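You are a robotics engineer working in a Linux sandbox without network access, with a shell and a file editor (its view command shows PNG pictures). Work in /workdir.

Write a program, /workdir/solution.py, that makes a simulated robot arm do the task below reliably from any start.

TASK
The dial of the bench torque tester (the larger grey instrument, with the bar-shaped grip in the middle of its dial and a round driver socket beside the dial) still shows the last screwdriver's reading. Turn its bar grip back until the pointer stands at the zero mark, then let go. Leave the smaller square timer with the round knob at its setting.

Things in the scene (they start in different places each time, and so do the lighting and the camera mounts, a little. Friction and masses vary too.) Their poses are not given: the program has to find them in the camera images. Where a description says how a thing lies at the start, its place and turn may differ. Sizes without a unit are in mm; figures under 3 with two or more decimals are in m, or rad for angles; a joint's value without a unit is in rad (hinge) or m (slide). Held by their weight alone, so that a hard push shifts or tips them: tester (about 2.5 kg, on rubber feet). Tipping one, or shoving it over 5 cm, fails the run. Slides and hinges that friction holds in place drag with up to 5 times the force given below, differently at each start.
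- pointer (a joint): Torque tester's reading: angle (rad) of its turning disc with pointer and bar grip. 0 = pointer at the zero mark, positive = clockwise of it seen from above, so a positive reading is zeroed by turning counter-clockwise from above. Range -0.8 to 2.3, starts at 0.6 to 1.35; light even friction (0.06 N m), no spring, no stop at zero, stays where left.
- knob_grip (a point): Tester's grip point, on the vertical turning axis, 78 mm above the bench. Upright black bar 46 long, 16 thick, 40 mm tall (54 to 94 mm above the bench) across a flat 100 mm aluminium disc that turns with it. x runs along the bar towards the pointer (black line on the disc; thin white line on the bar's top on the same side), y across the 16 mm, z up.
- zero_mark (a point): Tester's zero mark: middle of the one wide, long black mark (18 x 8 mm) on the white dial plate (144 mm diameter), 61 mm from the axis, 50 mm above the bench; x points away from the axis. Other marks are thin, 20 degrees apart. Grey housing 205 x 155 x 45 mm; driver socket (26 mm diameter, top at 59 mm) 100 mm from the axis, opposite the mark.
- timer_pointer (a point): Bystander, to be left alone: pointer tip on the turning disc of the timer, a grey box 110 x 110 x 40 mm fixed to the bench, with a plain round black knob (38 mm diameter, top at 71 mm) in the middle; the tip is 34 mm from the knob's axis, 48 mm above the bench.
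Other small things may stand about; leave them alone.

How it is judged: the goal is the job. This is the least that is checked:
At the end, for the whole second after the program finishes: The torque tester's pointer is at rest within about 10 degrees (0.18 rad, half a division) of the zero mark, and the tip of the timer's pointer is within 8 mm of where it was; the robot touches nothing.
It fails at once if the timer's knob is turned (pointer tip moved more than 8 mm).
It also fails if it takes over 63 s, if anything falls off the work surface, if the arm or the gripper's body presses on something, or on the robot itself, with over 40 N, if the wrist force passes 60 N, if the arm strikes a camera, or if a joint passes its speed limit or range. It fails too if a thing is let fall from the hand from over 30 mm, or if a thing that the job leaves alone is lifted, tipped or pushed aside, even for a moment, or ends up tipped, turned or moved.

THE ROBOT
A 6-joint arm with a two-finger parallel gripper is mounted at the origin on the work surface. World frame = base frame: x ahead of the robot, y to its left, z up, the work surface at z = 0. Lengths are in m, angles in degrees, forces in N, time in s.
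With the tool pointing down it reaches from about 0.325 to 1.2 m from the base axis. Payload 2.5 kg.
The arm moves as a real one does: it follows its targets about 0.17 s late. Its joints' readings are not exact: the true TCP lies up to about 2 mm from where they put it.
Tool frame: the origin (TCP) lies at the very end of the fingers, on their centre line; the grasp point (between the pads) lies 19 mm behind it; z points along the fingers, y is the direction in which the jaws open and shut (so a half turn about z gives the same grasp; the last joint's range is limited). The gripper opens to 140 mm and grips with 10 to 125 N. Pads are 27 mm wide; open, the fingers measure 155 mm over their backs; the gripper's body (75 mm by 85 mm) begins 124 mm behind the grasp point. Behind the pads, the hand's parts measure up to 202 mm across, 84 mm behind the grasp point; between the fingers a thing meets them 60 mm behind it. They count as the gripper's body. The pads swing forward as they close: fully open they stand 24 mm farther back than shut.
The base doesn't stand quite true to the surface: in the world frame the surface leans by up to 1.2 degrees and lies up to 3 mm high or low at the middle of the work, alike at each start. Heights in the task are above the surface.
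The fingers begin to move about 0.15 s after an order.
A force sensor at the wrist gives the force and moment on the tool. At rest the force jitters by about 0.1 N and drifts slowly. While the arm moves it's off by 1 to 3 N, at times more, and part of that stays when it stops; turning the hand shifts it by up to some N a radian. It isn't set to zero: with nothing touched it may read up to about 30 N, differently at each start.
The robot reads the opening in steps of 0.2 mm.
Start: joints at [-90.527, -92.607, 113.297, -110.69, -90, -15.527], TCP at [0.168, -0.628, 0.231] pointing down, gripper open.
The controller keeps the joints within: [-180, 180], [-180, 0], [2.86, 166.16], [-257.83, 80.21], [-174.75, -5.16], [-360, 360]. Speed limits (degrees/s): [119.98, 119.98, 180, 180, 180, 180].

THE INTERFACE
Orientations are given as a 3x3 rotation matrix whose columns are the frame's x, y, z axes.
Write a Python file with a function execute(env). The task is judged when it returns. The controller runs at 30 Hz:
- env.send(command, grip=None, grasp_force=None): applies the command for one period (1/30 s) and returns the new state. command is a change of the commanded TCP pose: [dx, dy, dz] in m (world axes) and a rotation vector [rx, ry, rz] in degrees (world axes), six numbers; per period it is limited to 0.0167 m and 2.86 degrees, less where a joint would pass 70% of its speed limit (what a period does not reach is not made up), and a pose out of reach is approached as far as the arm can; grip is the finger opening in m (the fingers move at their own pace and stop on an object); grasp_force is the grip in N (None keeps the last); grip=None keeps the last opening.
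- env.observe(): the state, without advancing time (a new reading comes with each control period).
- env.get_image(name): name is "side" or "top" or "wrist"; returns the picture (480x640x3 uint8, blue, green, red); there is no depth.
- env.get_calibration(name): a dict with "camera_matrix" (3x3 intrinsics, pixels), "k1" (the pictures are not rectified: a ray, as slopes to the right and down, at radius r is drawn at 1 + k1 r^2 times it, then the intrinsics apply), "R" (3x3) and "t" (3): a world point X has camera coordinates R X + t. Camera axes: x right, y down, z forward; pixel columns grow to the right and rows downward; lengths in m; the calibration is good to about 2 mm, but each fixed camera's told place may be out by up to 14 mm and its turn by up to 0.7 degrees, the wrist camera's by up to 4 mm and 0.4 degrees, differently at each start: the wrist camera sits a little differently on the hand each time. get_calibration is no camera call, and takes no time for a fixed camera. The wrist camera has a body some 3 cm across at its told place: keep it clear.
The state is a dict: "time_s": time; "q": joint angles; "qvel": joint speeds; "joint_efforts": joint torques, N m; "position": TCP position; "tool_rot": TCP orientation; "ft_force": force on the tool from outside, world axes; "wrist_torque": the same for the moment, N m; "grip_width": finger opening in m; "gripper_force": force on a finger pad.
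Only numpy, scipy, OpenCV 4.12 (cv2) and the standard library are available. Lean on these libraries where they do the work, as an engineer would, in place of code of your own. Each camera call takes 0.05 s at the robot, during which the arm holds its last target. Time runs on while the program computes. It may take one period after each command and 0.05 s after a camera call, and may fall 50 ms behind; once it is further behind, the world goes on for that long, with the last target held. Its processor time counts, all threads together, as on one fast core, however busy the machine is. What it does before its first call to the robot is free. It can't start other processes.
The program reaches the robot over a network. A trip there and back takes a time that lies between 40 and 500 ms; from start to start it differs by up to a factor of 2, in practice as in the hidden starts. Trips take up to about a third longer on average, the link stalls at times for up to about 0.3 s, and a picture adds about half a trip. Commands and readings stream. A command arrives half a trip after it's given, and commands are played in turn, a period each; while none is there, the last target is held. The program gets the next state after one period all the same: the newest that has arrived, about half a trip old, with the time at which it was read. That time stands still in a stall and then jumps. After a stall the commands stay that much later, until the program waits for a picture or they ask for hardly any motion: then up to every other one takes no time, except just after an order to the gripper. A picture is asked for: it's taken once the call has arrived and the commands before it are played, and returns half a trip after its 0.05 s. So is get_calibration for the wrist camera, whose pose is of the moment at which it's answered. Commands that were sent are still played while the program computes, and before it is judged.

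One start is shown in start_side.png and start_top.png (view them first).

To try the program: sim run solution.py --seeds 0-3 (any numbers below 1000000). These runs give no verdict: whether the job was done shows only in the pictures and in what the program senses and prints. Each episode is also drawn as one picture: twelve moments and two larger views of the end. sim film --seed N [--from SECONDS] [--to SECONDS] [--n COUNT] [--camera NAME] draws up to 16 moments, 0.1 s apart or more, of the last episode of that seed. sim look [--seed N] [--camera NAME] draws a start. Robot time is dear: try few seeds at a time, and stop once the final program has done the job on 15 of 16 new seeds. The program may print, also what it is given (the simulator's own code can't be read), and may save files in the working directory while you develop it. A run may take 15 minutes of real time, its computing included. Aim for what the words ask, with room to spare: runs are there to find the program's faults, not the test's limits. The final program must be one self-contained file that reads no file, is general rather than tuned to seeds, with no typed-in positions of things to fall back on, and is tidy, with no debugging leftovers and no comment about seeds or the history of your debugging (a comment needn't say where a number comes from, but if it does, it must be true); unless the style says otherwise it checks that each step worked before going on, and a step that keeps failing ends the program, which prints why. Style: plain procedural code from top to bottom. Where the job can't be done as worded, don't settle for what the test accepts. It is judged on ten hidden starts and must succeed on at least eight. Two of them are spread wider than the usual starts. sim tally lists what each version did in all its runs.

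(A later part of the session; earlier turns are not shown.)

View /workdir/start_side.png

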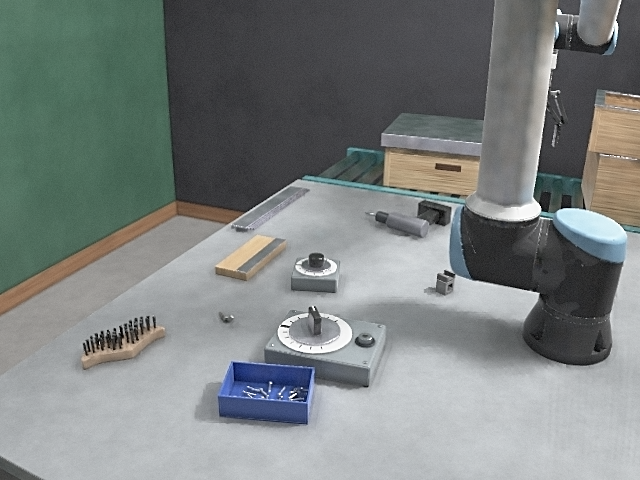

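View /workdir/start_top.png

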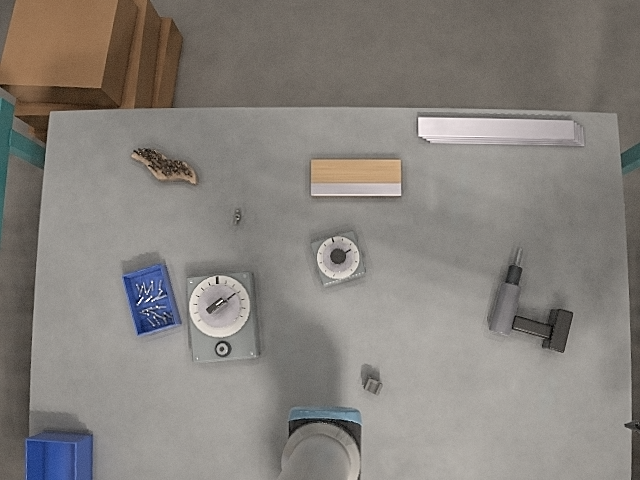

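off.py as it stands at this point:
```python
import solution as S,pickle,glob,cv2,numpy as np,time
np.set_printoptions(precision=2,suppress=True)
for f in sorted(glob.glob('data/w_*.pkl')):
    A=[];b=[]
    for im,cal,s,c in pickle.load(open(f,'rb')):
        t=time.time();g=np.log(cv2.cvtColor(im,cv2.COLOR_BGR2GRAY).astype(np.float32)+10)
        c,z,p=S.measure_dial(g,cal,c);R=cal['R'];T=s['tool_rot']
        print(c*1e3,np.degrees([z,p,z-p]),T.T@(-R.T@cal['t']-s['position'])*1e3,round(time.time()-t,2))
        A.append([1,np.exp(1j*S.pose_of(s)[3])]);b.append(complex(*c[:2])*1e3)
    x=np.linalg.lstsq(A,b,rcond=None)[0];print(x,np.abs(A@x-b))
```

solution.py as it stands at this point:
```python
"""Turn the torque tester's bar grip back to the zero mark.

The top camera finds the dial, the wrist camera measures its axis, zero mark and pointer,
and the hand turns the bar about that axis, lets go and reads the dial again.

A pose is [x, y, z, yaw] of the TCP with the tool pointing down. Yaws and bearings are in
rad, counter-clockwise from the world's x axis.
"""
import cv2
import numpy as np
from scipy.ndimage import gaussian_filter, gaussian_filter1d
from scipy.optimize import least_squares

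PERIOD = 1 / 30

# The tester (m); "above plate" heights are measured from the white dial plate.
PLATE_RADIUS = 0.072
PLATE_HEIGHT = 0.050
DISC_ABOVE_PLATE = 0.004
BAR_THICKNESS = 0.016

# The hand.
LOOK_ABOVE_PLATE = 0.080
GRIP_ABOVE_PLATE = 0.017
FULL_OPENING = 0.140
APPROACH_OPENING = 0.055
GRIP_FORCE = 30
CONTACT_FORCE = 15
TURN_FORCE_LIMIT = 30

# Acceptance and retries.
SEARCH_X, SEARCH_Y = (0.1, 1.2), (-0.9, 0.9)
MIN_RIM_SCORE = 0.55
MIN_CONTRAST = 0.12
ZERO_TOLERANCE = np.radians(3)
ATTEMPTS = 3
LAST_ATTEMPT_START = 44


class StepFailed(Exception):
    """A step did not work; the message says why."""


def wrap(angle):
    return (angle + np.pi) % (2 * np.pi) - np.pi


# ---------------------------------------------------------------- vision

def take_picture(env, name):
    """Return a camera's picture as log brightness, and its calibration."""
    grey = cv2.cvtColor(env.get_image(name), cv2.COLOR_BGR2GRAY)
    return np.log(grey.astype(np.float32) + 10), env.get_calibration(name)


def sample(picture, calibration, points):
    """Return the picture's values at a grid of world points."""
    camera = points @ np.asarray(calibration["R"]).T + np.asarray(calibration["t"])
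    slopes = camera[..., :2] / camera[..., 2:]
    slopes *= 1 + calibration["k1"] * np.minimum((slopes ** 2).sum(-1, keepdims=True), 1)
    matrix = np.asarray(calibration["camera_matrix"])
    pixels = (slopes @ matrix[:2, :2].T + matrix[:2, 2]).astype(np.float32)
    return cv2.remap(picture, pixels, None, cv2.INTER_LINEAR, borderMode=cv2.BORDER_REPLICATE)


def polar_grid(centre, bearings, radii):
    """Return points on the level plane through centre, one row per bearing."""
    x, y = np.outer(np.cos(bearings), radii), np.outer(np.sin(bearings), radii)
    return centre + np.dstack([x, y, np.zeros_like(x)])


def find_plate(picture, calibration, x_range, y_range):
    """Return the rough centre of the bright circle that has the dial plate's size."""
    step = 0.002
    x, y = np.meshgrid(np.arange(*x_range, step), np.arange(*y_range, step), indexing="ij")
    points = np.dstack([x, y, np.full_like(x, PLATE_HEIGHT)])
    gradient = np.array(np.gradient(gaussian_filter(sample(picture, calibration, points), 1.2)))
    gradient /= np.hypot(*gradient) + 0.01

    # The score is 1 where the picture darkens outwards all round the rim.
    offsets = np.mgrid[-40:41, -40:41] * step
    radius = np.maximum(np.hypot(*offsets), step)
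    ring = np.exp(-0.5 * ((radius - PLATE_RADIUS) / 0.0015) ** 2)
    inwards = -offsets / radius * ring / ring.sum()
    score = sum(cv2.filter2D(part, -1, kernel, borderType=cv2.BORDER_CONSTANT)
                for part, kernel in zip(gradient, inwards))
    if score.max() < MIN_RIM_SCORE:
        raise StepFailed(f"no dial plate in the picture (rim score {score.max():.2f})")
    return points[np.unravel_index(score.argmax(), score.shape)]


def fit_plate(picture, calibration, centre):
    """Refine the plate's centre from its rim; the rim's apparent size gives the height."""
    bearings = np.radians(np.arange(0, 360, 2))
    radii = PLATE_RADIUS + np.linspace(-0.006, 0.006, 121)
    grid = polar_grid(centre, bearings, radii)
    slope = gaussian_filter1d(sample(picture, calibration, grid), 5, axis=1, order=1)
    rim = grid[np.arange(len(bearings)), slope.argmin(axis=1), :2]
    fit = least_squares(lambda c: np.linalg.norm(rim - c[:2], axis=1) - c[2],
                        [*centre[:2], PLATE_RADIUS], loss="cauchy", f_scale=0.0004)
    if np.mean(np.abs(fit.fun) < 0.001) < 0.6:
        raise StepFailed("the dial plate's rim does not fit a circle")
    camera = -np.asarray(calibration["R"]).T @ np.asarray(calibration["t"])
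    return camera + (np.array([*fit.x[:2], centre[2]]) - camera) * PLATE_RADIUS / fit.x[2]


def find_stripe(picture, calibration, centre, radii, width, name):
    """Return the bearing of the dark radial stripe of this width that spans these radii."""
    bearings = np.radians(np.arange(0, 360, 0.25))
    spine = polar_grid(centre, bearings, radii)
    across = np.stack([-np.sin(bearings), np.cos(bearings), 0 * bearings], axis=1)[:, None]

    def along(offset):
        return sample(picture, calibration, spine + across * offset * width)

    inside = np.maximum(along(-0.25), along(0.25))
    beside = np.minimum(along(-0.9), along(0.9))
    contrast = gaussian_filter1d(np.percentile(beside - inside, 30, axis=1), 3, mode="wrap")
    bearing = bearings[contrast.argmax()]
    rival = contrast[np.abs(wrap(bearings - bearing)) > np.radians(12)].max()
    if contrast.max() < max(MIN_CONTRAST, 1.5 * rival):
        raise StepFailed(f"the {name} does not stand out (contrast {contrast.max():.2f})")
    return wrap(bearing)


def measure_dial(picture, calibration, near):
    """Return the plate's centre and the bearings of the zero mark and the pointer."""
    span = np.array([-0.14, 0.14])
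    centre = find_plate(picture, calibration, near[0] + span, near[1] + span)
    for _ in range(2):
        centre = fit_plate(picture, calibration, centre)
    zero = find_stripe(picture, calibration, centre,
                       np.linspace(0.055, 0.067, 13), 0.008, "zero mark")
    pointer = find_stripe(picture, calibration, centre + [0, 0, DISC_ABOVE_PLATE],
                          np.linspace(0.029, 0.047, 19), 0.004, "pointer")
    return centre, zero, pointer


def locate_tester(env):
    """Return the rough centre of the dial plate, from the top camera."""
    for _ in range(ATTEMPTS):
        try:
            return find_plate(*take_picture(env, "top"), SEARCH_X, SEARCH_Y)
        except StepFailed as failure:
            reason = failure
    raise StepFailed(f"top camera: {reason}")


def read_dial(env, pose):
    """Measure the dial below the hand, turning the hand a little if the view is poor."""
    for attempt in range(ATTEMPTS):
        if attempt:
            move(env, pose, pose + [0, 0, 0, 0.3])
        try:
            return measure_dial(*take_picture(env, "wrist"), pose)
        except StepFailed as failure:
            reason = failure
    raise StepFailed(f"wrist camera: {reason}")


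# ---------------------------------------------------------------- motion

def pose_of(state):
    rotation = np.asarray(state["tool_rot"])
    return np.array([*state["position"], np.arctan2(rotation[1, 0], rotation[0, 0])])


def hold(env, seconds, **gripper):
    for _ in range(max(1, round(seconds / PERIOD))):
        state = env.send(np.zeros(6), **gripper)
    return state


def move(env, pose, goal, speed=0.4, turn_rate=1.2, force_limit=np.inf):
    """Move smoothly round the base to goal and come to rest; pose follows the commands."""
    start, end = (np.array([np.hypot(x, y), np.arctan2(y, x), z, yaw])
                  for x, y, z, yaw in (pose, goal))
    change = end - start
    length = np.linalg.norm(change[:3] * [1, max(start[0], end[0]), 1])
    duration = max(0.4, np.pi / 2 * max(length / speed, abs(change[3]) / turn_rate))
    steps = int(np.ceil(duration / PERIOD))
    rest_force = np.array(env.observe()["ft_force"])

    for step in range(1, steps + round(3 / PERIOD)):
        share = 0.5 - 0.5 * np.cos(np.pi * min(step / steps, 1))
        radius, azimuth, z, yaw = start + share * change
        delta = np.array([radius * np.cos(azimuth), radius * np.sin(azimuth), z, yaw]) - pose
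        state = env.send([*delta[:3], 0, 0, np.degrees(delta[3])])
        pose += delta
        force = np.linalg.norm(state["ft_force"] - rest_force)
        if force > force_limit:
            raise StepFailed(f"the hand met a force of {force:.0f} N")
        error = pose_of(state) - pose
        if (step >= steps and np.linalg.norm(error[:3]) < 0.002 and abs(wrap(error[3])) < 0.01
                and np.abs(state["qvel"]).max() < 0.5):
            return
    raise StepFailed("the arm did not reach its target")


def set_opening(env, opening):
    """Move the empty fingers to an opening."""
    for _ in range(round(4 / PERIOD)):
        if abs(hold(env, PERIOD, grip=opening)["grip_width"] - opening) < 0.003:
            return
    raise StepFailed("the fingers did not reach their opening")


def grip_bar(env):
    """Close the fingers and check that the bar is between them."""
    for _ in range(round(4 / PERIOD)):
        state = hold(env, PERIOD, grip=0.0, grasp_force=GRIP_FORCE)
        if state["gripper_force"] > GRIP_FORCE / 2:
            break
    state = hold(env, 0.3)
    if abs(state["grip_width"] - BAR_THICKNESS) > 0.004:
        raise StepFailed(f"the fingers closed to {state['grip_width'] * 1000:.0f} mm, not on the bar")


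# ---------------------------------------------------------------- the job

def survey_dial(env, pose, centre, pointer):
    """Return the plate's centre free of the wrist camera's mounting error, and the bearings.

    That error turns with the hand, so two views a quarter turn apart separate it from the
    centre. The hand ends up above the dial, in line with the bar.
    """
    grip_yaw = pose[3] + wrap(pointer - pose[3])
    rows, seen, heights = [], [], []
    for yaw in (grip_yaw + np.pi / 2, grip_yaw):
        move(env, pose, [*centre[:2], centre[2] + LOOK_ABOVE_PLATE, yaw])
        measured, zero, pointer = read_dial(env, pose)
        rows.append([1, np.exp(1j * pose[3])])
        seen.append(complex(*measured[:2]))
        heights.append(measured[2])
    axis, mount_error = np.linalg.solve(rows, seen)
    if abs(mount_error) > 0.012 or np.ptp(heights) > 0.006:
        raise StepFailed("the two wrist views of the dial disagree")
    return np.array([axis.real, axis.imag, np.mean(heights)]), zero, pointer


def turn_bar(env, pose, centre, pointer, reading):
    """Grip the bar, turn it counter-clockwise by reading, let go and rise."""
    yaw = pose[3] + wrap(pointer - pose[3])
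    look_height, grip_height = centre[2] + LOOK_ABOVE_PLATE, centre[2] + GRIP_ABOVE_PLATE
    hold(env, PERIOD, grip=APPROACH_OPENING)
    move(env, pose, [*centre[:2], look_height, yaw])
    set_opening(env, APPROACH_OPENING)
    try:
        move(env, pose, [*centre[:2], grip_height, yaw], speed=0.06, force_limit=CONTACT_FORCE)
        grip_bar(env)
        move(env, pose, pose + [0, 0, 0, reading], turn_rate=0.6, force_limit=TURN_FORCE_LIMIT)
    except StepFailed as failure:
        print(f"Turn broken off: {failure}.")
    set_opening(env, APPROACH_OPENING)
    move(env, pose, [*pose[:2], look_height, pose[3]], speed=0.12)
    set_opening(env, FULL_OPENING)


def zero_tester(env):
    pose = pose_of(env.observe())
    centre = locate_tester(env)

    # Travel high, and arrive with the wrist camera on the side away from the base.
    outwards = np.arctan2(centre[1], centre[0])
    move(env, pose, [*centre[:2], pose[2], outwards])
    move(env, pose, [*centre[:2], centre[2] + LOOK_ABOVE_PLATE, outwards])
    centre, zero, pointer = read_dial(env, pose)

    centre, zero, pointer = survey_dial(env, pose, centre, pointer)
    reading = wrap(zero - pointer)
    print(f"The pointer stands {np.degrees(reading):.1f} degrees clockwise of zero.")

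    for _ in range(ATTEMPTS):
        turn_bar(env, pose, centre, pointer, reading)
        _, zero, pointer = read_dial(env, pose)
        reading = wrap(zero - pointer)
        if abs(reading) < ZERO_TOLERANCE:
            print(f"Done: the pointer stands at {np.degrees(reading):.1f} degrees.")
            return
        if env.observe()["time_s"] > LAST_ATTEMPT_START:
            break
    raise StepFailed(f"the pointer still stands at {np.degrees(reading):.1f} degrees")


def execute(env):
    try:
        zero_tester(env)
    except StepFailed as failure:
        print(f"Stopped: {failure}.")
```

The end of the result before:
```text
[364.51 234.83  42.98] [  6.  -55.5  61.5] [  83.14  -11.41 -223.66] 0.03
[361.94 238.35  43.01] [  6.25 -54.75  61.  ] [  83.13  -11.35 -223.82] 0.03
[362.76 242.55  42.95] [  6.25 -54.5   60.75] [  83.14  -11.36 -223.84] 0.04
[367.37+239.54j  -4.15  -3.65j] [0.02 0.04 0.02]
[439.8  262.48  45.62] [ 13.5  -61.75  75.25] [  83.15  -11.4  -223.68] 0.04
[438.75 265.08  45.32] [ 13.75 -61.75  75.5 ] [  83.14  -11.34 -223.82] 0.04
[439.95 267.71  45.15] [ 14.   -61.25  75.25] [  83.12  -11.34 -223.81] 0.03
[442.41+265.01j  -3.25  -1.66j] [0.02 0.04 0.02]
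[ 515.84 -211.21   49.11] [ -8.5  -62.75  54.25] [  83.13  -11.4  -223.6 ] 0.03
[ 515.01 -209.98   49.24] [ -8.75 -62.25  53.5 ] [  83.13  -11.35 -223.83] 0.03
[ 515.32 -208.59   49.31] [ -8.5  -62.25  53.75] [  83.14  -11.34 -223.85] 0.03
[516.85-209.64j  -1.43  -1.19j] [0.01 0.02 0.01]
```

```bash
cd /workdir; cat > tail.py <<'E'

import pickle
np.set_printoptions(precision=2,suppress=True)
_execute=execute
class Proxy:
    def __init__(s,e): s.e=e; s.log=[]; s.ims=[]
    def send(s,c,**k):
        st=s.e.send(c,**k); s.log.append(st); return st
    def observe(s): return s.e.observe()
    def get_image(s,n): s.im=s.e.get_image(n); return s.im
    def get_calibration(s,n):
        c=s.e.get_calibration(n); s.ims.append((n,s.im,c,s.e.observe())); return c
_md=measure_dial
def measure_dial(*a):
    r=_md(*a); print('dial',r[0]*1e3,np.degrees(r[1:])); return r
def execute(env):
    p=Proxy(env); _execute(p)
    low=[s for s in p.log if s['position'][2]<.085]
    for s in low[::8]:
        print('%.2f'%s['time_s'],s['position']*1e3,'%.1f'%np.degrees(pose_of(s)[3]),s['ft_force']-low[0]['ft_force'],s['wrist_torque']-low[0]['wrist_torque'],'%.1f %.1f'%(s['grip_width']*1e3,s['gripper_force']))
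    pickle.dump((p.log,p.ims),open('data/run_%d_%d.pkl'%tuple(p.log[-1]['position'][:2]*1000),'wb'))
E
cat solution.py tail.py > dev.py; sim run dev.py --seeds 0,20
```

```text
seed 0: ran (29.25 s, 0.11 s of it while the program computed)
  peaks (forces smoothed over 0.04 s; joint_speed as a share of its limit): {'wrist_N': 11.68, 'joint_speed': 0.37}
  printed:
    dial [440.44 261.92  45.56] [ 13.5 -61.5]
    dial [440.36 262.01  45.53] [ 13.5 -61.5]
    dial [439.42 267.07  45.35] [ 14.   -61.25]
    The pointer stands 75.2 degrees clockwise of zero.
    dial [439.64 262.67  45.54] [13.5  13.25]
    Done: the pointer stands at 0.3 degrees.
    17.19 [442.46 264.99  83.18] -61.3 [0. 0. 0.] [0. 0. 0.] 55.0 0.0
    17.49 [442.41 264.97  69.27] -61.3 [-0.    0.43 -0.49] [-0.01  0.   -0.02] 55.0 0.0
    17.75 [442.38 265.02  63.33] -61.2 [-0.29  0.37 -0.15] [ 0.    0.01 -0.02] 55.0 0.0
    18.02 [442.46 264.99  62.52] -61.3 [-0.32  0.44  0.03] [ 0.01  0.01 -0.02] 55.0 0.0
    18.29 [442.42 264.98  62.45] -61.3 [-0.12  0.43  0.11] [-0.01  0.01 -0.01] 55.0 0.0
    18.53 [442.41 264.99  62.43] -61.3 [-0.15  0.37  0.06] [ 0.01  0.01 -0.02] 43.1 0.0
    18.77 [442.3  264.93  62.52] -61.2 [-6.69 -2.5   9.12] [-0.98  2.17  0.13] 14.9 31.2
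    19.08 [442.32 264.89  62.53] -61.2 [-6.59 -2.47  8.99] [-0.97  2.15  0.14] 14.9 31.2
    19.35 [442.31 264.9   62.54] -61.2 [-6.54 -2.47  8.97] [-0.96  2.16  0.14] 14.9 31.2
    19.61 [442.3  264.9   62.53] -61.0 [-6.44 -2.21  8.82] [-0.95  2.17 -0.13] 14.9 31.2
    19.85 [442.29 264.9   62.52] -59.5 [-6.89 -2.64  8.72] [-0.93  2.19 -0.24] 14.9 31.2
    20.14 [442.27 264.89  62.5 ] -55.6 [-6.71 -2.9   9.06] [-0.94  2.2  -0.23] 14.9 31.2
    20.42 [442.3  264.9   62.51] -50.0 [-6.87 -2.29  9.02] [-0.96  2.22 -0.24] 14.9 31.2
    20.68 [442.3  264.93  62.53] -43.3 [-6.85 -2.62  8.64] [-0.98  2.24 -0.27] 14.9 31.2
    20.92 [442.3  264.89  62.54] -36.5 [-7.94 -2.93  8.54] [-1.    2.24 -0.26] 14.9 31.2
    21.21 [442.31 264.9   62.55] -26.9 [-7.59 -3.18  9.75] [-1.04  2.26 -0.27] 14.9 31.2
    21.47 [442.27 264.9   62.48] -18.1 [-8.15 -3.33  9.39] [-1.07  2.28 -0.28] 14.9 31.2
    21.74 [442.31 264.88  62.55] -9.2 [-8.28 -2.95  9.35] [-1.11  2.26 -0.3 ] 14.9 31.2
    22.02 [442.3  264.89  62.54] -1.1 [-8.49 -3.19  9.27] [-1.15  2.26 -0.3 ] 14.9 31.2
    22.15 [442.28 264.89  62.53] 2.4 [-8.55 -3.49  8.92] [-1.15  2.25 -0.3 ] 14.9 31.2
    22.56 [442.27 264.89  62.51] 10.2 [-8.69 -3.93  9.44] [-1.19  2.21 -0.31] 14.9 31.2
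    22.79 [442.3  264.89  62.53] 12.2 [-8.59 -3.91  9.19] [-1.19  2.21 -0.31] 14.9 31.2
    23.07 [442.3  264.89  62.53] 13.8 [-8.77 -4.19  9.57] [-1.2   2.22 -0.31] 14.9 31.2
    23.33 [442.31 264.89  62.54] 14.0 [-8.73 -3.98  9.37] [-1.2   2.22 -0.3 ] 14.9 31.2
    23.60 [442.3  264.86  62.51] 14.0 [-8.71 -3.95  9.38] [-1.2   2.22 -0.31] 14.9 31.2
    23.89 [442.4  264.99  62.47] 14.0 [-2.02 -1.35  0.13] [-0.15 -0.04 -0.1 ] 35.0 0.0
    24.06 [442.42 264.99  62.45] 14.0 [-2.11 -1.39  0.06] [-0.15 -0.04 -0.1 ] 55.0 0.0
    24.38 [442.44 265.    62.47] 14.0 [-2.12 -1.43  0.02] [-0.15 -0.04 -0.09] 55.0 0.0
    24.68 [442.33 264.98  62.86] 14.0 [-2.15 -1.26 -0.15] [-0.15 -0.04 -0.09] 55.0 0.0
    24.88 [442.28 264.97  71.95] 14.0 [-1.98 -0.95 -0.34] [-0.15 -0.04 -0.09] 55.0 0.0
seed 20: ran (28.02 s, 0.13 s of it while the program computed)
  peaks (forces smoothed over 0.04 s; joint_speed as a share of its limit): {'wrist_N': 9.76, 'joint_speed': 0.37}
  printed:
    dial [ 515.06 -210.14   49.22] [ -8.75 -62.5 ]
    dial [ 516.24 -211.34   49.06] [ -8.75 -62.75]
    dial [ 515.2  -208.88   49.11] [ -8.5  -62.25]
    The pointer stands 53.8 degrees clockwise of zero.
    dial [ 515.36 -210.6    49.07] [-8.75 -8.5 ]
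    Done: the pointer stands at -0.3 degrees.
    16.69 [ 516.95 -209.59   84.56] -62.3 [0. 0. 0.] [0. 0. 0.] 55.0 0.0
    16.94 [ 516.94 -209.54   73.17] -62.2 [ 0.31 -0.57  0.07] [-0.01 -0.    0.  ] 55.0 0.0
    17.24 [ 516.92 -209.57   66.67] -62.3 [ 0.26 -0.36  0.17] [0.01 0.   0.  ] 55.0 0.0
    17.44 [ 516.96 -209.59   66.14] -62.3 [-0.01 -0.42  0.34] [ 0.   -0.   -0.01] 55.0 0.0
    17.79 [ 516.96 -209.58   66.1 ] -62.2 [ 0.04 -0.46  0.27] [0. 0. 0.] 55.0 0.0
    18.06 [ 516.94 -209.58   66.07] -62.3 [-0.01 -0.4   0.29] [ 0.   -0.   -0.01] 34.8 0.0
    18.32 [ 516.77 -209.75   66.2 ] -62.3 [-6.55 -0.27  7.26] [ 0.1   2.11 -0.2 ] 14.9 31.2
    18.57 [ 516.75 -209.75   66.19] -62.3 [-6.51 -0.3   7.16] [ 0.1   2.11 -0.2 ] 14.9 31.2
    18.82 [ 516.76 -209.75   66.19] -62.3 [-6.53 -0.34  7.24] [ 0.1   2.11 -0.18] 14.9 31.2
    19.09 [ 516.79 -209.75   66.2 ] -62.2 [-6.43 -0.27  7.3 ] [ 0.11  2.11 -0.24] 14.9 31.2
    19.37 [ 516.77 -209.74   66.18] -60.4 [-6.6  -0.26  7.78] [ 0.11  2.09 -0.23] 14.9 31.2
    19.66 [ 516.77 -209.73   66.19] -55.4 [-6.11 -0.25  6.9 ] [ 0.13  2.   -0.23] 14.9 31.2
    19.90 [ 516.79 -209.69   66.17] -49.2 [-6.18 -0.19  7.3 ] [ 0.15  1.93 -0.21] 14.9 31.2
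    20.18 [ 516.8  -209.71   66.2 ] -40.3 [-5.41 -0.3   6.23] [ 0.2   1.81 -0.18] 14.9 31.2
    20.44 [ 516.81 -209.66   66.16] -31.6 [-6.35  0.27  6.76] [ 0.25  1.74 -0.16] 14.9 31.2
    20.72 [ 516.85 -209.67   66.2 ] -22.8 [-5.71 -0.24  6.19] [ 0.33  1.66 -0.14] 14.9 31.2
    20.98 [ 516.86 -209.65   66.2 ] -16.2 [-5.5  -0.37  6.99] [ 0.39  1.59 -0.14] 14.9 31.2
    21.22 [ 516.86 -209.62   66.21] -11.7 [-5.91  0.1   6.48] [ 0.44  1.58 -0.14] 14.9 31.3
    21.52 [ 516.87 -209.66   66.21] -8.8 [-5.62  0.44  6.72] [ 0.46  1.56 -0.14] 14.9 31.3
    21.77 [ 516.88 -209.64   66.21] -8.5 [-5.61  0.36  6.87] [ 0.47  1.56 -0.13] 14.9 31.3
    22.05 [ 516.85 -209.61   66.18] -8.5 [-5.65  0.41  6.88] [ 0.47  1.56 -0.15] 14.9 31.3
    22.25 [ 516.86 -209.64   66.21] -8.5 [-5.65  0.52  6.82] [ 0.46  1.56 -0.14] 14.9 31.3
    22.58 [ 516.97 -209.57   66.1 ] -8.5 [-0.87 -1.52  0.28] [-0.04 -0.01  0.1 ] 55.0 0.0
    22.84 [ 516.95 -209.56   66.06] -8.5 [-0.88 -1.49  0.25] [-0.03 -0.01  0.1 ] 55.0 0.0
    23.09 [ 516.96 -209.59   66.18] -8.5 [-0.62 -1.6  -0.13] [-0.04 -0.01  0.1 ] 55.0 0.0
    23.38 [ 516.86 -209.52   77.38] -8.5 [-1.52 -1.81 -0.74] [-0.03 -0.01  0.1 ] 55.0 0.0
seed 0 drawn, picture: /workdir/pics/film_6_0.png
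seed 20 drawn, picture: /workdir/pics/film_6_20.png
2 run
```

View /workdir/pics/film_6_0.png

```bash
cd /workdir; sim film --seed 0 --from 17.5 --to 25 --n 6 --camera wrist
```

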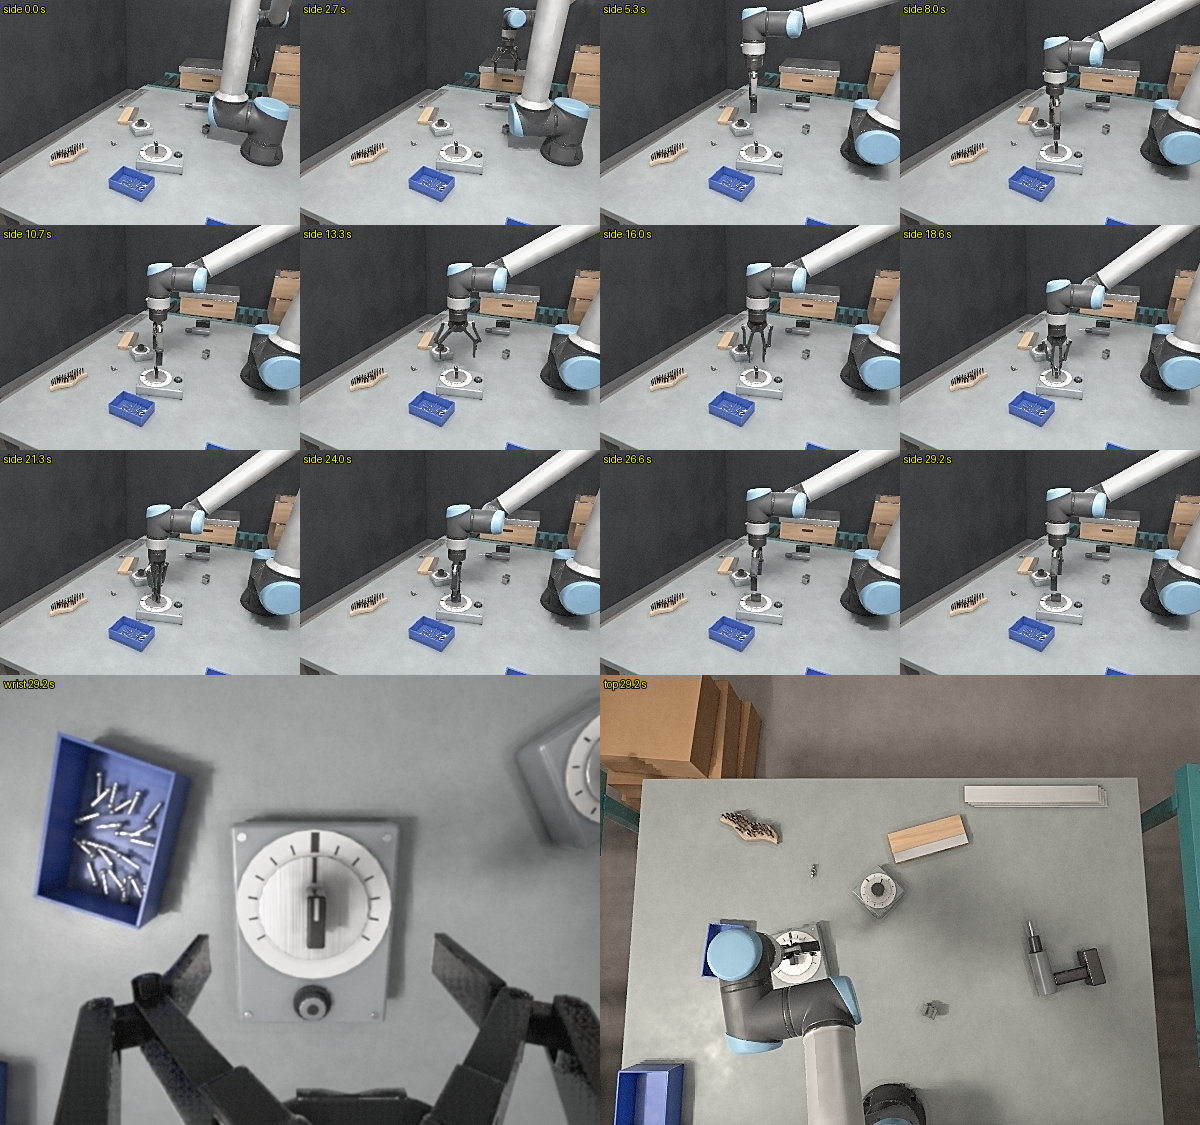

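```text
picture: /workdir/pics/part_0_0.png
```

```bash
cd /workdir; python3 - <<'E'
s=open('solution.py').read()
def between(a,b,new):
    global s
    i=s.index(a); j=s.index(b); s=s[:i]+new+s[j:]
between('def measure_dial','def locate_tester','''def measure_plate(picture, calibration, near):
    """Return the plate's centre and the zero mark's bearing."""
    span = np.array([-0.14, 0.14])
    centre = find_plate(picture, calibration, near[0] + span, near[1] + span)
    for _ in range(2):
        centre = fit_plate(picture, calibration, centre)
    zero = find_stripe(picture, calibration, centre,
                       np.linspace(0.055, 0.067, 13), 0.008, "zero mark")
    return centre, zero


def measure_dial(picture, calibration, near):
    """Return the plate's centre and the bearings of the zero mark and the pointer."""
    centre, zero = measure_plate(picture, calibration, near)
    pointer = find_stripe(picture, calibration, centre + [0, 0, DISC_ABOVE_PLATE],
                          np.linspace(0.029, 0.047, 19), 0.004, "pointer")
    return centre, zero, pointer


''')
between('def read_dial','# ---------------------------------------------------------------- motion','''def look_down(env, pose, measure):
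    """Apply measure to a wrist picture, turning the hand a little if the view is poor."""
    for attempt in range(ATTEMPTS):
        if attempt:
            move(env, pose, pose + [0, 0, 0, 0.3])
        try:
            return measure(*take_picture(env, "wrist"), pose)
        except StepFailed as failure:
            reason = failure
    raise StepFailed(f"wrist camera: {reason}")


''')
between('def survey_dial','def execute','''def above(centre, height, yaw):
    """Return the pose on the dial's axis at this height above the plate."""
    return np.array([*centre[:2], centre[2] + height, yaw])


def hand_to_world(pose):
    """Return the matrix that turns a level offset from the hand's axes into the world's."""
    cos, sin = np.cos(pose[3]), np.sin(pose[3])
    return np.array([[cos, -sin], [sin, cos]])


def survey_dial(env, pose, centre, zero):
    """Return the plate's centre, the two bearings and the wrist camera's mounting error.

    That error turns with the hand, so two views a quarter turn apart separate it from the
    centre. The second is from the pointer's side, where the bar cannot hide the pointer.
    """
    yaw = pose[3] + wrap(zero - pose[3]) + np.radians(30)
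    move(env, pose, above(centre, LOOK_ABOVE_PLATE, yaw))
    first, _ = look_down(env, pose, measure_plate)
    first_axes = hand_to_world(pose)
    move(env, pose, above(centre, LOOK_ABOVE_PLATE, yaw - np.pi / 2))
    centre, zero, pointer = look_down(env, pose, measure_dial)

    mount_error = np.linalg.solve(hand_to_world(pose) - first_axes, (centre - first)[:2])
    if np.linalg.norm(mount_error) > 0.012 or abs(centre[2] - first[2]) > 0.006:
        raise StepFailed("the two wrist views of the dial disagree")
    centre[:2] -= hand_to_world(pose) @ mount_error
    return centre, zero, pointer, mount_error


def turn_bar(env, pose, centre, pointer, reading):
    """Grip the bar, turn it counter-clockwise by reading, let go and rise."""
    yaw = pose[3] + wrap(pointer - pose[3])
    hold(env, PERIOD, grip=APPROACH_OPENING)
    move(env, pose, above(centre, LOOK_ABOVE_PLATE, yaw))
    set_opening(env, APPROACH_OPENING)
    try:
        move(env, pose, above(centre, GRIP_ABOVE_PLATE, yaw),
             speed=0.06, force_limit=DESCENT_FORCE_LIMIT)
        grip_bar(env)
        move(env, pose, above(centre, GRIP_ABOVE_PLATE, yaw + reading),
             turn_rate=0.6, force_limit=TURN_FORCE_LIMIT)
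    except StepFailed as failure:
        print(f"Turn broken off: {failure}.")
    set_opening(env, APPROACH_OPENING)
    move(env, pose, above(centre, LOOK_ABOVE_PLATE, pose[3]), speed=0.12)
    set_opening(env, FULL_OPENING)


def zero_tester(env):
    pose = pose_of(env.observe())
    centre = locate_tester(env)

    # Travel high, and arrive with the wrist camera on the side away from the base.
    outwards = np.arctan2(centre[1], centre[0])
    move(env, pose, [*centre[:2], pose[2], outwards])
    move(env, pose, above(centre, LOOK_ABOVE_PLATE, outwards))
    centre, zero = look_down(env, pose, measure_plate)

    centre, zero, pointer, mount_error = survey_dial(env, pose, centre, zero)
    reading = wrap(zero - pointer)
    print(f"The pointer stands {np.degrees(reading):.1f} degrees clockwise of zero.")

    for _ in range(ATTEMPTS):
        turn_bar(env, pose, centre, pointer, reading)
        seen, zero, pointer = look_down(env, pose, measure_dial)
        seen[:2] -= hand_to_world(pose) @ mount_error
        shift = np.linalg.norm((seen - centre)[:2])
        centre, reading = seen, wrap(zero - pointer)
        print(f"After the turn it stands at {np.degrees(reading):.1f} degrees; "
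              f"the dial has shifted {shift * 1000:.1f} mm.")
        if abs(reading) < ZERO_TOLERANCE:
            print("Done.")
            return
        if env.observe()["time_s"] > LAST_ATTEMPT_START_S:
            break
    raise StepFailed("the pointer could not be brought to zero")


''')
s=s.replace('CONTACT_FORCE = 15','DESCENT_FORCE_LIMIT = 15').replace('LAST_ATTEMPT_START = 44','LAST_ATTEMPT_START_S = 44')
s=s.replace('# The tester (m); "above plate" heights are measured from the white dial plate.','# The tester (m). "Above plate" heights are measured from the white dial plate.').replace('# The hand.','# The hand (m, N).')
s=s.replace('''    if abs(state["grip_width"] - BAR_THICKNESS) > 0.004:
        raise StepFailed(f"the fingers closed to {state['grip_width'] * 1000:.0f} mm, not on the bar")''','''    width = hold(env, 0.3)["grip_width"]
    if abs(width - BAR_THICKNESS) > 0.004:
        raise StepFailed(f"the fingers closed to {width * 1000:.0f} mm, not on the bar")''').replace('    state = hold(env, 0.3)\n','')
open('solution.py','w').write(s)
E
cat solution.py tail.py > dev.py; cat >> dev.py <<'E'
_tb=turn_bar; _n=[]
def turn_bar(env,pose,centre,pointer,reading):
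    _n.append(1); _tb(env,pose,centre,pointer,reading*(0.8 if len(_n)==1 else 1))
E
sim run dev.py --seeds 11 | grep -v '^    [0-9]'
cat > margins.py <<'E'
import re,pickle,glob,cv2,numpy as np
src=open('solution.py').read().replace("    if contrast.max() < max(","    print(name,'%.2f/%.2f'%(contrast.max(),rival),end='  ')\n    if contrast.max() < max(").replace("    if np.mean(np.abs(fit.fun)","    print('rim %.2f'%np.mean(np.abs(fit.fun)<.001),end=' ')\n    if np.mean(np.abs(fit.fun)")
exec(src)
V=[(im,cal,s) for f in glob.glob('data/w_*.pkl') for im,cal,s,c in pickle.load(open(f,'rb'))]
V+=[(im,cal,s) for f in glob.glob('data/run_*.pkl') for n,im,cal,s in pickle.load(open(f,'rb'))[1] if n=='wrist']
for im,cal,s in V:
    try: measure_dial(np.log(cv2.cvtColor(im,6).astype(np.float32)+10),cal,s['position'])
    except StepFailed as e: print(e,end='')
    print()
E
python3 margins.py
```

```text
seed 11: ran (34.17 s, 0.11 s of it while the program computed)
  peaks (forces smoothed over 0.04 s; joint_speed as a share of its limit): {'wrist_N': 11.61, 'joint_speed': 0.37}
  printed:
    dial [362.   240.64  43.05] [  6.25 -54.75]
    The pointer stands 61.0 degrees clockwise of zero.
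    dial [362.83 236.26  43.05] [ 6.25 -5.75]
    After the turn it stands at 12.0 degrees; the dial has shifted 0.1 mm.
    dial [363.61 235.37  42.96] [6.25 6.5 ]
    After the turn it stands at -0.3 degrees; the dial has shifted 0.0 mm.
    Done.
seed 11 drawn, picture: /workdir/pics/film_7_11.png
1 run
rim 0.98 rim 0.99 zero mark 0.81/-0.00  pointer 0.57/0.01  
rim 0.98 rim 1.00 zero mark 0.77/0.03  pointer 0.53/-0.01  
rim 0.99 rim 1.00 zero mark 0.87/0.00  pointer 0.47/-0.01  
rim 0.97 rim 0.98 zero mark 0.76/-0.00  pointer 0.52/0.01  
rim 0.99 rim 0.99 zero mark 0.67/-0.00  pointer 0.52/-0.00  
rim 1.00 rim 1.00 zero mark 0.81/0.02  pointer 0.53/-0.00  
rim 0.95 rim 0.98 zero mark 0.82/-0.00  pointer 0.60/-0.00  
rim 0.99 rim 0.99 zero mark 0.76/0.00  pointer 0.68/-0.00  
rim 0.96 rim 0.97 zero mark 0.75/-0.00  pointer 0.71/-0.00  
rim 0.99 rim 0.99 zero mark 0.85/-0.00  pointer 0.63/-0.01  
rim 0.95 rim 0.97 zero mark 0.85/0.01  pointer 0.63/-0.00  
rim 0.97 rim 0.97 zero mark 0.75/0.00  pointer 0.70/-0.00  
rim 0.96 rim 0.98 zero mark 0.85/0.00  pointer 0.57/-0.00  
rim 0.99 rim 0.99 zero mark 0.70/-0.00  pointer 0.56/-0.01  
rim 0.99 rim 0.99 zero mark 0.77/0.00  pointer 0.53/-0.00  
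rim 1.00 rim 1.00 zero mark 0.84/0.02  pointer 0.54/-0.00  
rim 0.97 rim 0.97 zero mark 0.69/0.01  pointer 0.47/-0.00  
rim 0.97 rim 0.99 zero mark 0.82/0.00  pointer 0.55/0.03  
rim 0.97 rim 0.99 zero mark 0.82/0.00  pointer 0.59/0.02  
rim 0.99 rim 1.00 zero mark 0.88/0.02  pointer 0.50/-0.01  
rim 0.97 rim 0.99 zero mark 0.80/0.02  pointer 0.48/0.03  
rim 0.96 rim 1.00 zero mark 0.82/0.01  pointer 0.38/0.02
```

```bash
cd /workdir; sim run solution.py --seeds 100-107
```

```text
seed 100: ran (28.78 s, 0.11 s of it while the program computed)
  peaks (forces smoothed over 0.04 s; joint_speed as a share of its limit): {'wrist_N': 12.3, 'joint_speed': 0.37}
  printed:
    The pointer stands 42.2 degrees clockwise of zero.
    After the turn it stands at 0.5 degrees; the dial has shifted 0.0 mm.
    Done.
seed 101: ran (25.32 s, 0.07 s of it while the program computed)
  peaks (forces smoothed over 0.04 s; joint_speed as a share of its limit): {'wrist_N': 5.87, 'joint_speed': 0.37}
  printed:
    The pointer stands 43.8 degrees clockwise of zero.
    After the turn it stands at -0.5 degrees; the dial has shifted 0.1 mm.
    Done.
seed 102: ran (26.21 s, 0.16 s of it while the program computed)
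  peaks (forces smoothed over 0.04 s; joint_speed as a share of its limit): {'wrist_N': 11.42, 'joint_speed': 0.37}
  printed:
    The pointer stands 45.2 degrees clockwise of zero.
    After the turn it stands at -0.5 degrees; the dial has shifted 0.1 mm.
    Done.
seed 103: ran (26.54 s, 0.08 s of it while the program computed)
  peaks (forces smoothed over 0.04 s; joint_speed as a share of its limit): {'wrist_N': 8.78, 'joint_speed': 0.38}
  printed:
    The pointer stands 53.2 degrees clockwise of zero.
    After the turn it stands at 0.2 degrees; the dial has shifted 0.1 mm.
    Done.
seed 104: ran (29.42 s, 0.08 s of it while the program computed)
  peaks (forces smoothed over 0.04 s; joint_speed as a share of its limit): {'wrist_N': 10.79, 'joint_speed': 0.37}
  printed:
    The pointer stands 70.2 degrees clockwise of zero.
    After the turn it stands at -0.2 degrees; the dial has shifted 0.1 mm.
    Done.
seed 105: ran (27.44 s, 0.1 s of it while the program computed)
  peaks (forces smoothed over 0.04 s; joint_speed as a share of its limit): {'wrist_N': 11.12, 'joint_speed': 0.36}
  printed:
    The pointer stands 47.3 degrees clockwise of zero.
    After the turn it stands at -0.3 degrees; the dial has shifted 0.1 mm.
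    Done.
seed 106: ran (26.71 s, 0.09 s of it while the program computed)
  peaks (forces smoothed over 0.04 s; joint_speed as a share of its limit): {'wrist_N': 6.37, 'joint_speed': 0.37}
  printed:
    The pointer stands 37.3 degrees clockwise of zero.
    After the turn it stands at 0.2 degrees; the dial has shifted 0.1 mm.
    Done.
seed 107: ran (27.56 s, 0.12 s of it while the program computed)
  peaks (forces smoothed over 0.04 s; joint_speed as a share of its limit): {'wrist_N': 9.84, 'joint_speed': 0.37}
  printed:
    The pointer stands 69.7 degrees clockwise of zero.
    After the turn it stands at -0.5 degrees; the dial has shifted 0.0 mm.
    Done.
seed 100 drawn, picture: /workdir/pics/film_15_100.png
seed 101 drawn, picture: /workdir/pics/film_15_101.png
seed 102 drawn, picture: /workdir/pics/film_15_102.png
seed 103 drawn, picture: /workdir/pics/film_15_103.png
seed 104 drawn, picture: /workdir/pics/film_15_104.png
seed 105 drawn, picture: /workdir/pics/film_15_105.png
seed 106 drawn, picture: /workdir/pics/film_15_106.png
seed 107 drawn, picture: /workdir/pics/film_15_107.png
8 run
```

```bash
cd /workdir; sim run solution.py --seeds 108-115; sim tally; python3 - <<'E'
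import cv2,glob,numpy as np
I=[cv2.resize(cv2.imread(glob.glob(f'pics/film_*_{s}.png')[0])[675:],None,fx=.55,fy=.55,interpolation=cv2.INTER_AREA) for s in range(100,116)]
I+=[0*I[0]]*2
cv2.imwrite('m.png',np.vstack([np.hstack(I[k:k+3]) for k in range(0,18,3)]))
E
```

View /workdir/m.png

```bash
cd /workdir; sed -n 1,45p solution.py; sed -n 195,225p solution.py
```

```text
seed 108: ran (29.62 s, 0.13 s of it while the program computed)
  peaks (forces smoothed over 0.04 s; joint_speed as a share of its limit): {'wrist_N': 11.76, 'joint_speed': 0.37}
  printed:
    The pointer stands 61.5 degrees clockwise of zero.
    After the turn it stands at -0.3 degrees; the dial has shifted 0.0 mm.
    Done.
seed 109: ran (31.24 s, 0.13 s of it while the program computed)
  peaks (forces smoothed over 0.04 s; joint_speed as a share of its limit): {'wrist_N': 10.62, 'joint_speed': 0.37}
  printed:
    The pointer stands 77.8 degrees clockwise of zero.
    After the turn it stands at -0.5 degrees; the dial has shifted 0.0 mm.
    Done.
seed 110: ran (28.35 s, 0.14 s of it while the program computed)
  peaks (forces smoothed over 0.04 s; joint_speed as a share of its limit): {'wrist_N': 7.73, 'joint_speed': 0.37}
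  printed:
    The pointer stands 54.0 degrees clockwise of zero.
    After the turn it stands at -0.5 degrees; the dial has shifted 0.1 mm.
    Done.
seed 111: ran (26.37 s, 0.14 s of it while the program computed)
  peaks (forces smoothed over 0.04 s; joint_speed as a share of its limit): {'wrist_N': 10.25, 'joint_speed': 0.36}
  printed:
    The pointer stands 42.7 degrees clockwise of zero.
    After the turn it stands at -0.5 degrees; the dial has shifted 0.0 mm.
    Done.
seed 112: ran (28.63 s, 0.12 s of it while the program computed)
  peaks (forces smoothed over 0.04 s; joint_speed as a share of its limit): {'wrist_N': 20.23, 'joint_speed': 0.37}
  printed:
    The pointer stands 66.2 degrees clockwise of zero.
    After the turn it stands at -0.2 degrees; the dial has shifted 0.1 mm.
    Done.
seed 113: ran (26.09 s, 0.11 s of it while the program computed)
  peaks (forces smoothed over 0.04 s; joint_speed as a share of its limit): {'wrist_N': 10.47, 'joint_speed': 0.37}
  printed:
    The pointer stands 64.8 degrees clockwise of zero.
    After the turn it stands at 0.0 degrees; the dial has shifted 0.1 mm.
    Done.
seed 114: ran (23.59 s, 0.11 s of it while the program computed)
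  peaks (forces smoothed over 0.04 s; joint_speed as a share of its limit): {'wrist_N': 9.32, 'joint_speed': 0.37}
  printed:
    The pointer stands 39.2 degrees clockwise of zero.
    After the turn it stands at 0.2 degrees; the dial has shifted 0.1 mm.
    Done.
seed 115: ran (23.81 s, 0.13 s of it while the program computed)
  peaks (forces smoothed over 0.04 s; joint_speed as a share of its limit): {'wrist_N': 9.98, 'joint_speed': 0.37}
  printed:
    The pointer stands 53.8 degrees clockwise of zero.
    After the turn it stands at 0.0 degrees; the dial has shifted 0.0 mm.
    Done.
seed 108 drawn, picture: /workdir/pics/film_23_108.png
seed 109 drawn, picture: /workdir/pics/film_23_109.png
seed 110 drawn, picture: /workdir/pics/film_23_110.png
seed 111 drawn, picture: /workdir/pics/film_23_111.png
seed 112 drawn, picture: /workdir/pics/film_23_112.png
seed 113 drawn, picture: /workdir/pics/film_23_113.png
seed 114 drawn, picture: /workdir/pics/film_23_114.png
seed 115 drawn, picture: /workdir/pics/film_23_115.png
8 run
version 1, probe.py: 1 runs, on seeds 0; peak wrist force 0 N, highest fall 0 mm, largest shift of a thing to be left alone 0 mm
version 2, probe.py: 3 runs, on seeds 0,11,20; peak wrist force 2 N, highest fall 0 mm, largest shift of a thing to be left alone 0 mm
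version 3, dev.py: 2 runs, on seeds 0,20; peak wrist force 12 N, highest fall 0 mm, largest shift of a thing to be left alone 0 mm
version 4, dev.py: 1 runs, on seeds 11; peak wrist force 12 N, highest fall 0 mm, largest shift of a thing to be left alone 0 mm
version 5, solution.py as it stands: 16 runs, on seeds 100-115; peak wrist force 20 N, highest fall 0 mm, largest shift of a thing to be left alone 0 mm
```

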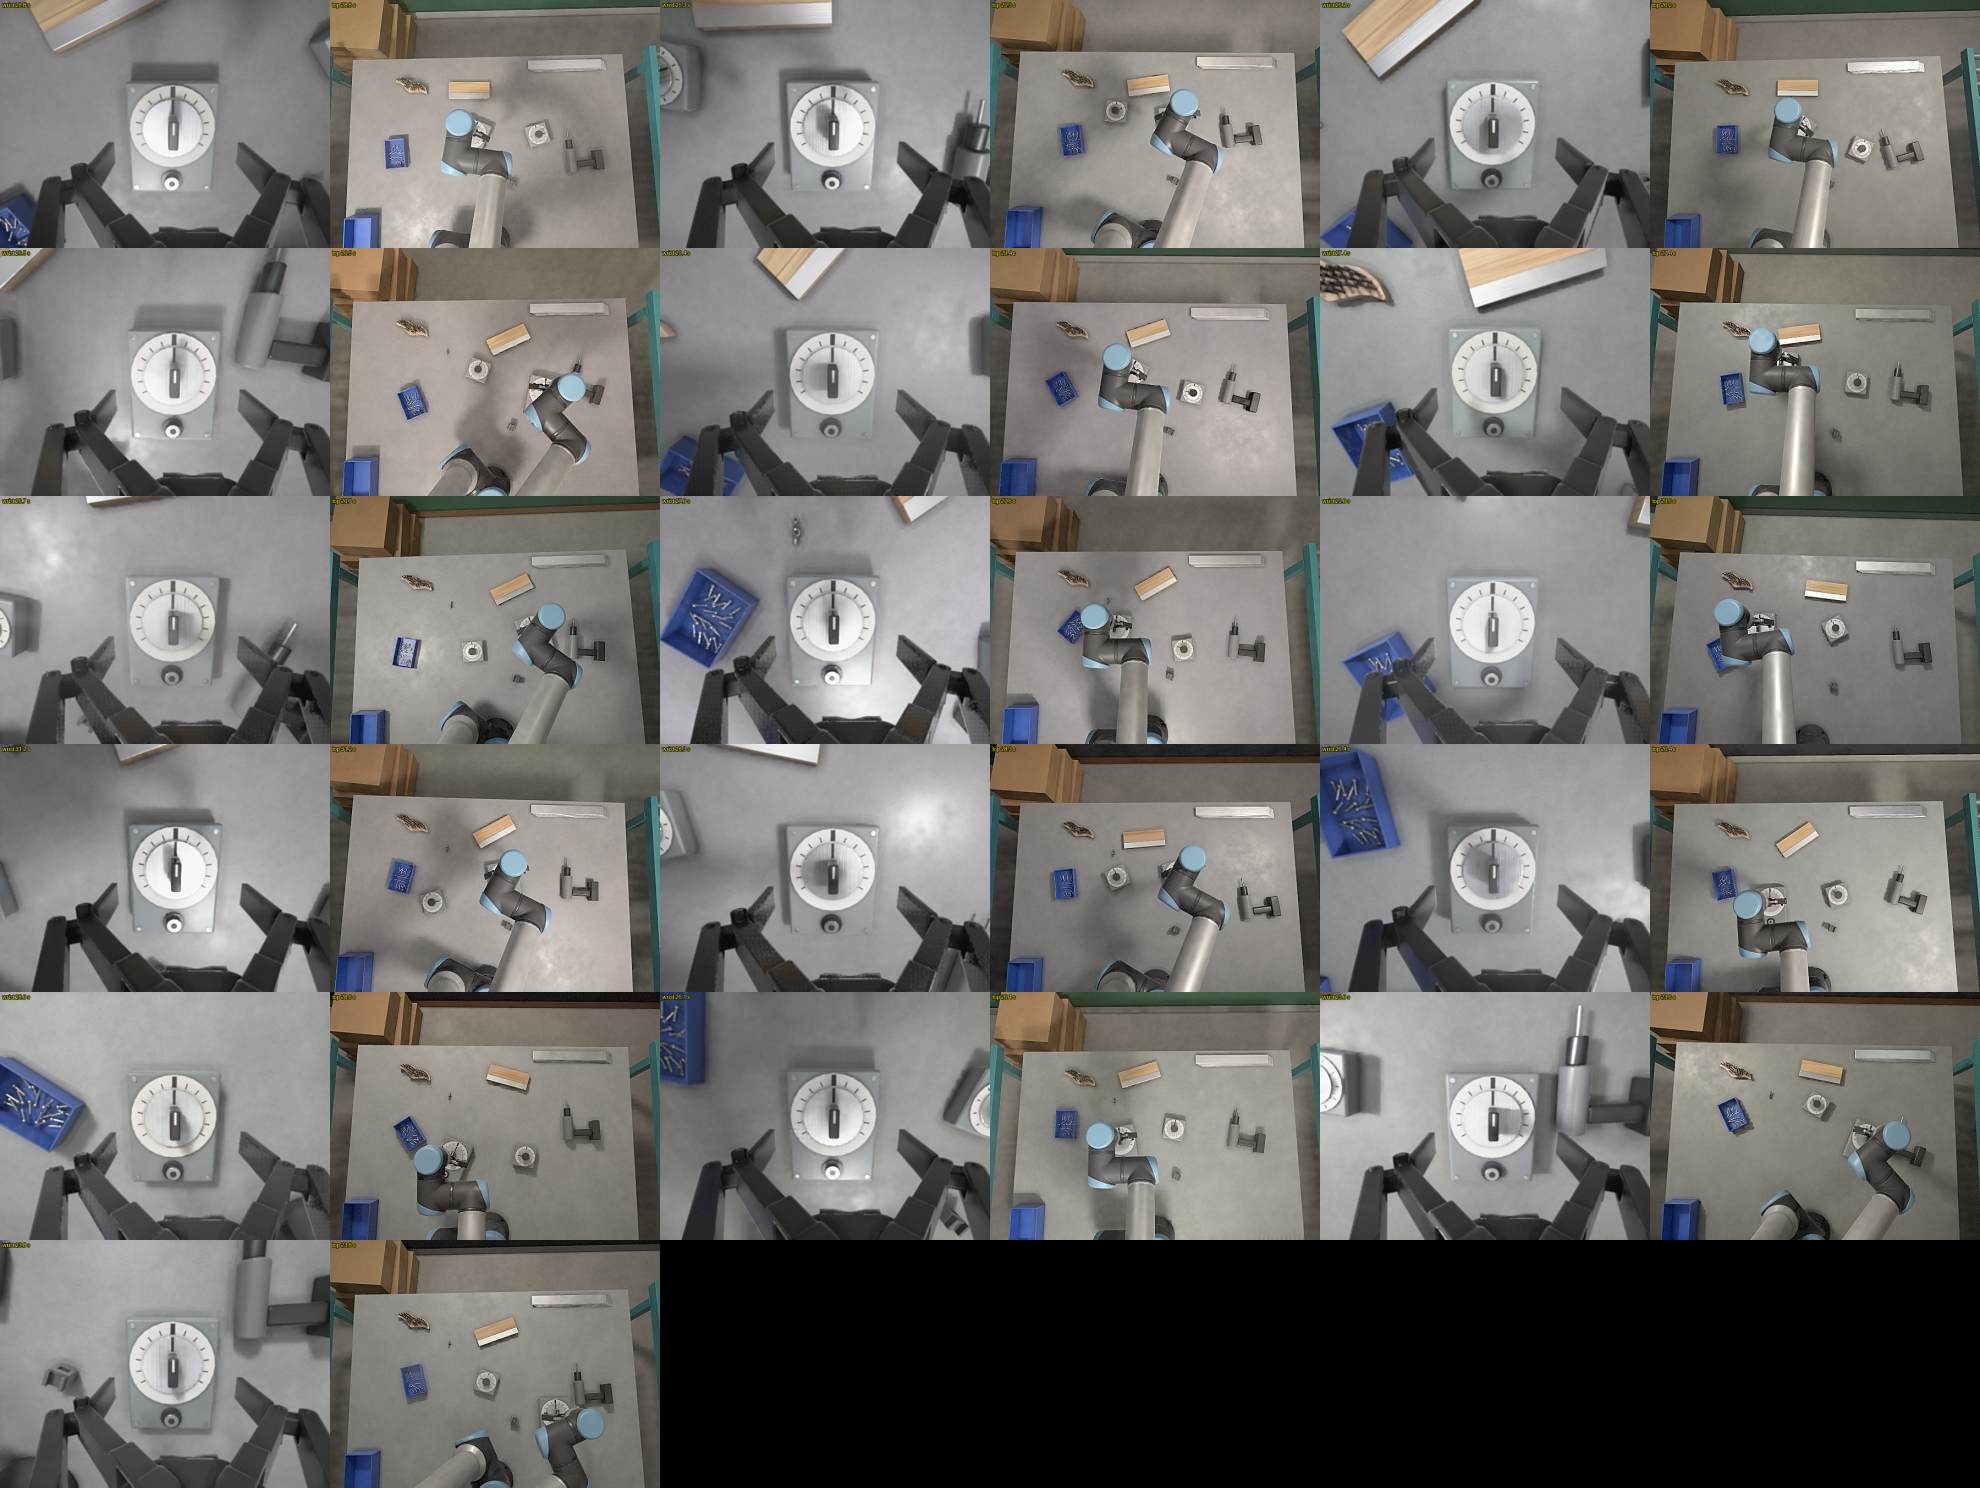

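```text
"""Turn the torque tester's bar grip back to the zero mark.

The top camera finds the dial, the wrist camera measures its axis, zero mark and pointer,
and the hand turns the bar about that axis, lets go and reads the dial again.

A pose is [x, y, z, yaw] of the TCP with the tool pointing down. Yaws and bearings are in
rad, counter-clockwise from the world's x axis.
"""
import cv2
import numpy as np
from scipy.ndimage import gaussian_filter, gaussian_filter1d
from scipy.optimize import least_squares

PERIOD = 1 / 30

# The tester (m). "Above plate" heights are measured from the white dial plate.
PLATE_RADIUS = 0.072
PLATE_HEIGHT = 0.050
DISC_ABOVE_PLATE = 0.004
BAR_THICKNESS = 0.016

# The hand (m, N).
LOOK_ABOVE_PLATE = 0.080
GRIP_ABOVE_PLATE = 0.017
FULL_OPENING = 0.140
APPROACH_OPENING = 0.055
GRIP_FORCE = 30
DESCENT_FORCE_LIMIT = 15
TURN_FORCE_LIMIT = 30

# Acceptance and retries.
SEARCH_X, SEARCH_Y = (0.1, 1.2), (-0.9, 0.9)
MIN_RIM_SCORE = 0.55
MIN_CONTRAST = 0.12
ZERO_TOLERANCE = np.radians(3)
ATTEMPTS = 3
LAST_ATTEMPT_START_S = 44


class StepFailed(Exception):
    """A step did not work; the message says why."""


def wrap(angle):
    return (angle + np.pi) % (2 * np.pi) - np.pi
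        pose += delta
        force = np.linalg.norm(state["ft_force"] - rest_force)
        if force > force_limit:
            raise StepFailed(f"the hand met a force of {force:.0f} N")
        error = pose_of(state) - pose
        if (step >= steps and np.linalg.norm(error[:3]) < 0.002 and abs(wrap(error[3])) < 0.01
                and np.abs(state["qvel"]).max() < 0.5):
            return
    raise StepFailed("the arm did not reach its target")


def set_opening(env, opening):
    """Move the empty fingers to an opening."""
    for _ in range(round(4 / PERIOD)):
        if abs(hold(env, PERIOD, grip=opening)["grip_width"] - opening) < 0.003:
            return
    raise StepFailed("the fingers did not reach their opening")


def grip_bar(env):
    """Close the fingers and check that the bar is between them."""
    for _ in range(round(4 / PERIOD)):
        state = hold(env, PERIOD, grip=0.0, grasp_force=GRIP_FORCE)
        if state["gripper_force"] > GRIP_FORCE / 2:
            break
    width = hold(env, 0.3)["grip_width"]
    if abs(width - BAR_THICKNESS) > 0.004:
        raise StepFailed(f"the fingers closed to {width * 1000:.0f} mm, not on the bar")


# ---------------------------------------------------------------- the job
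```

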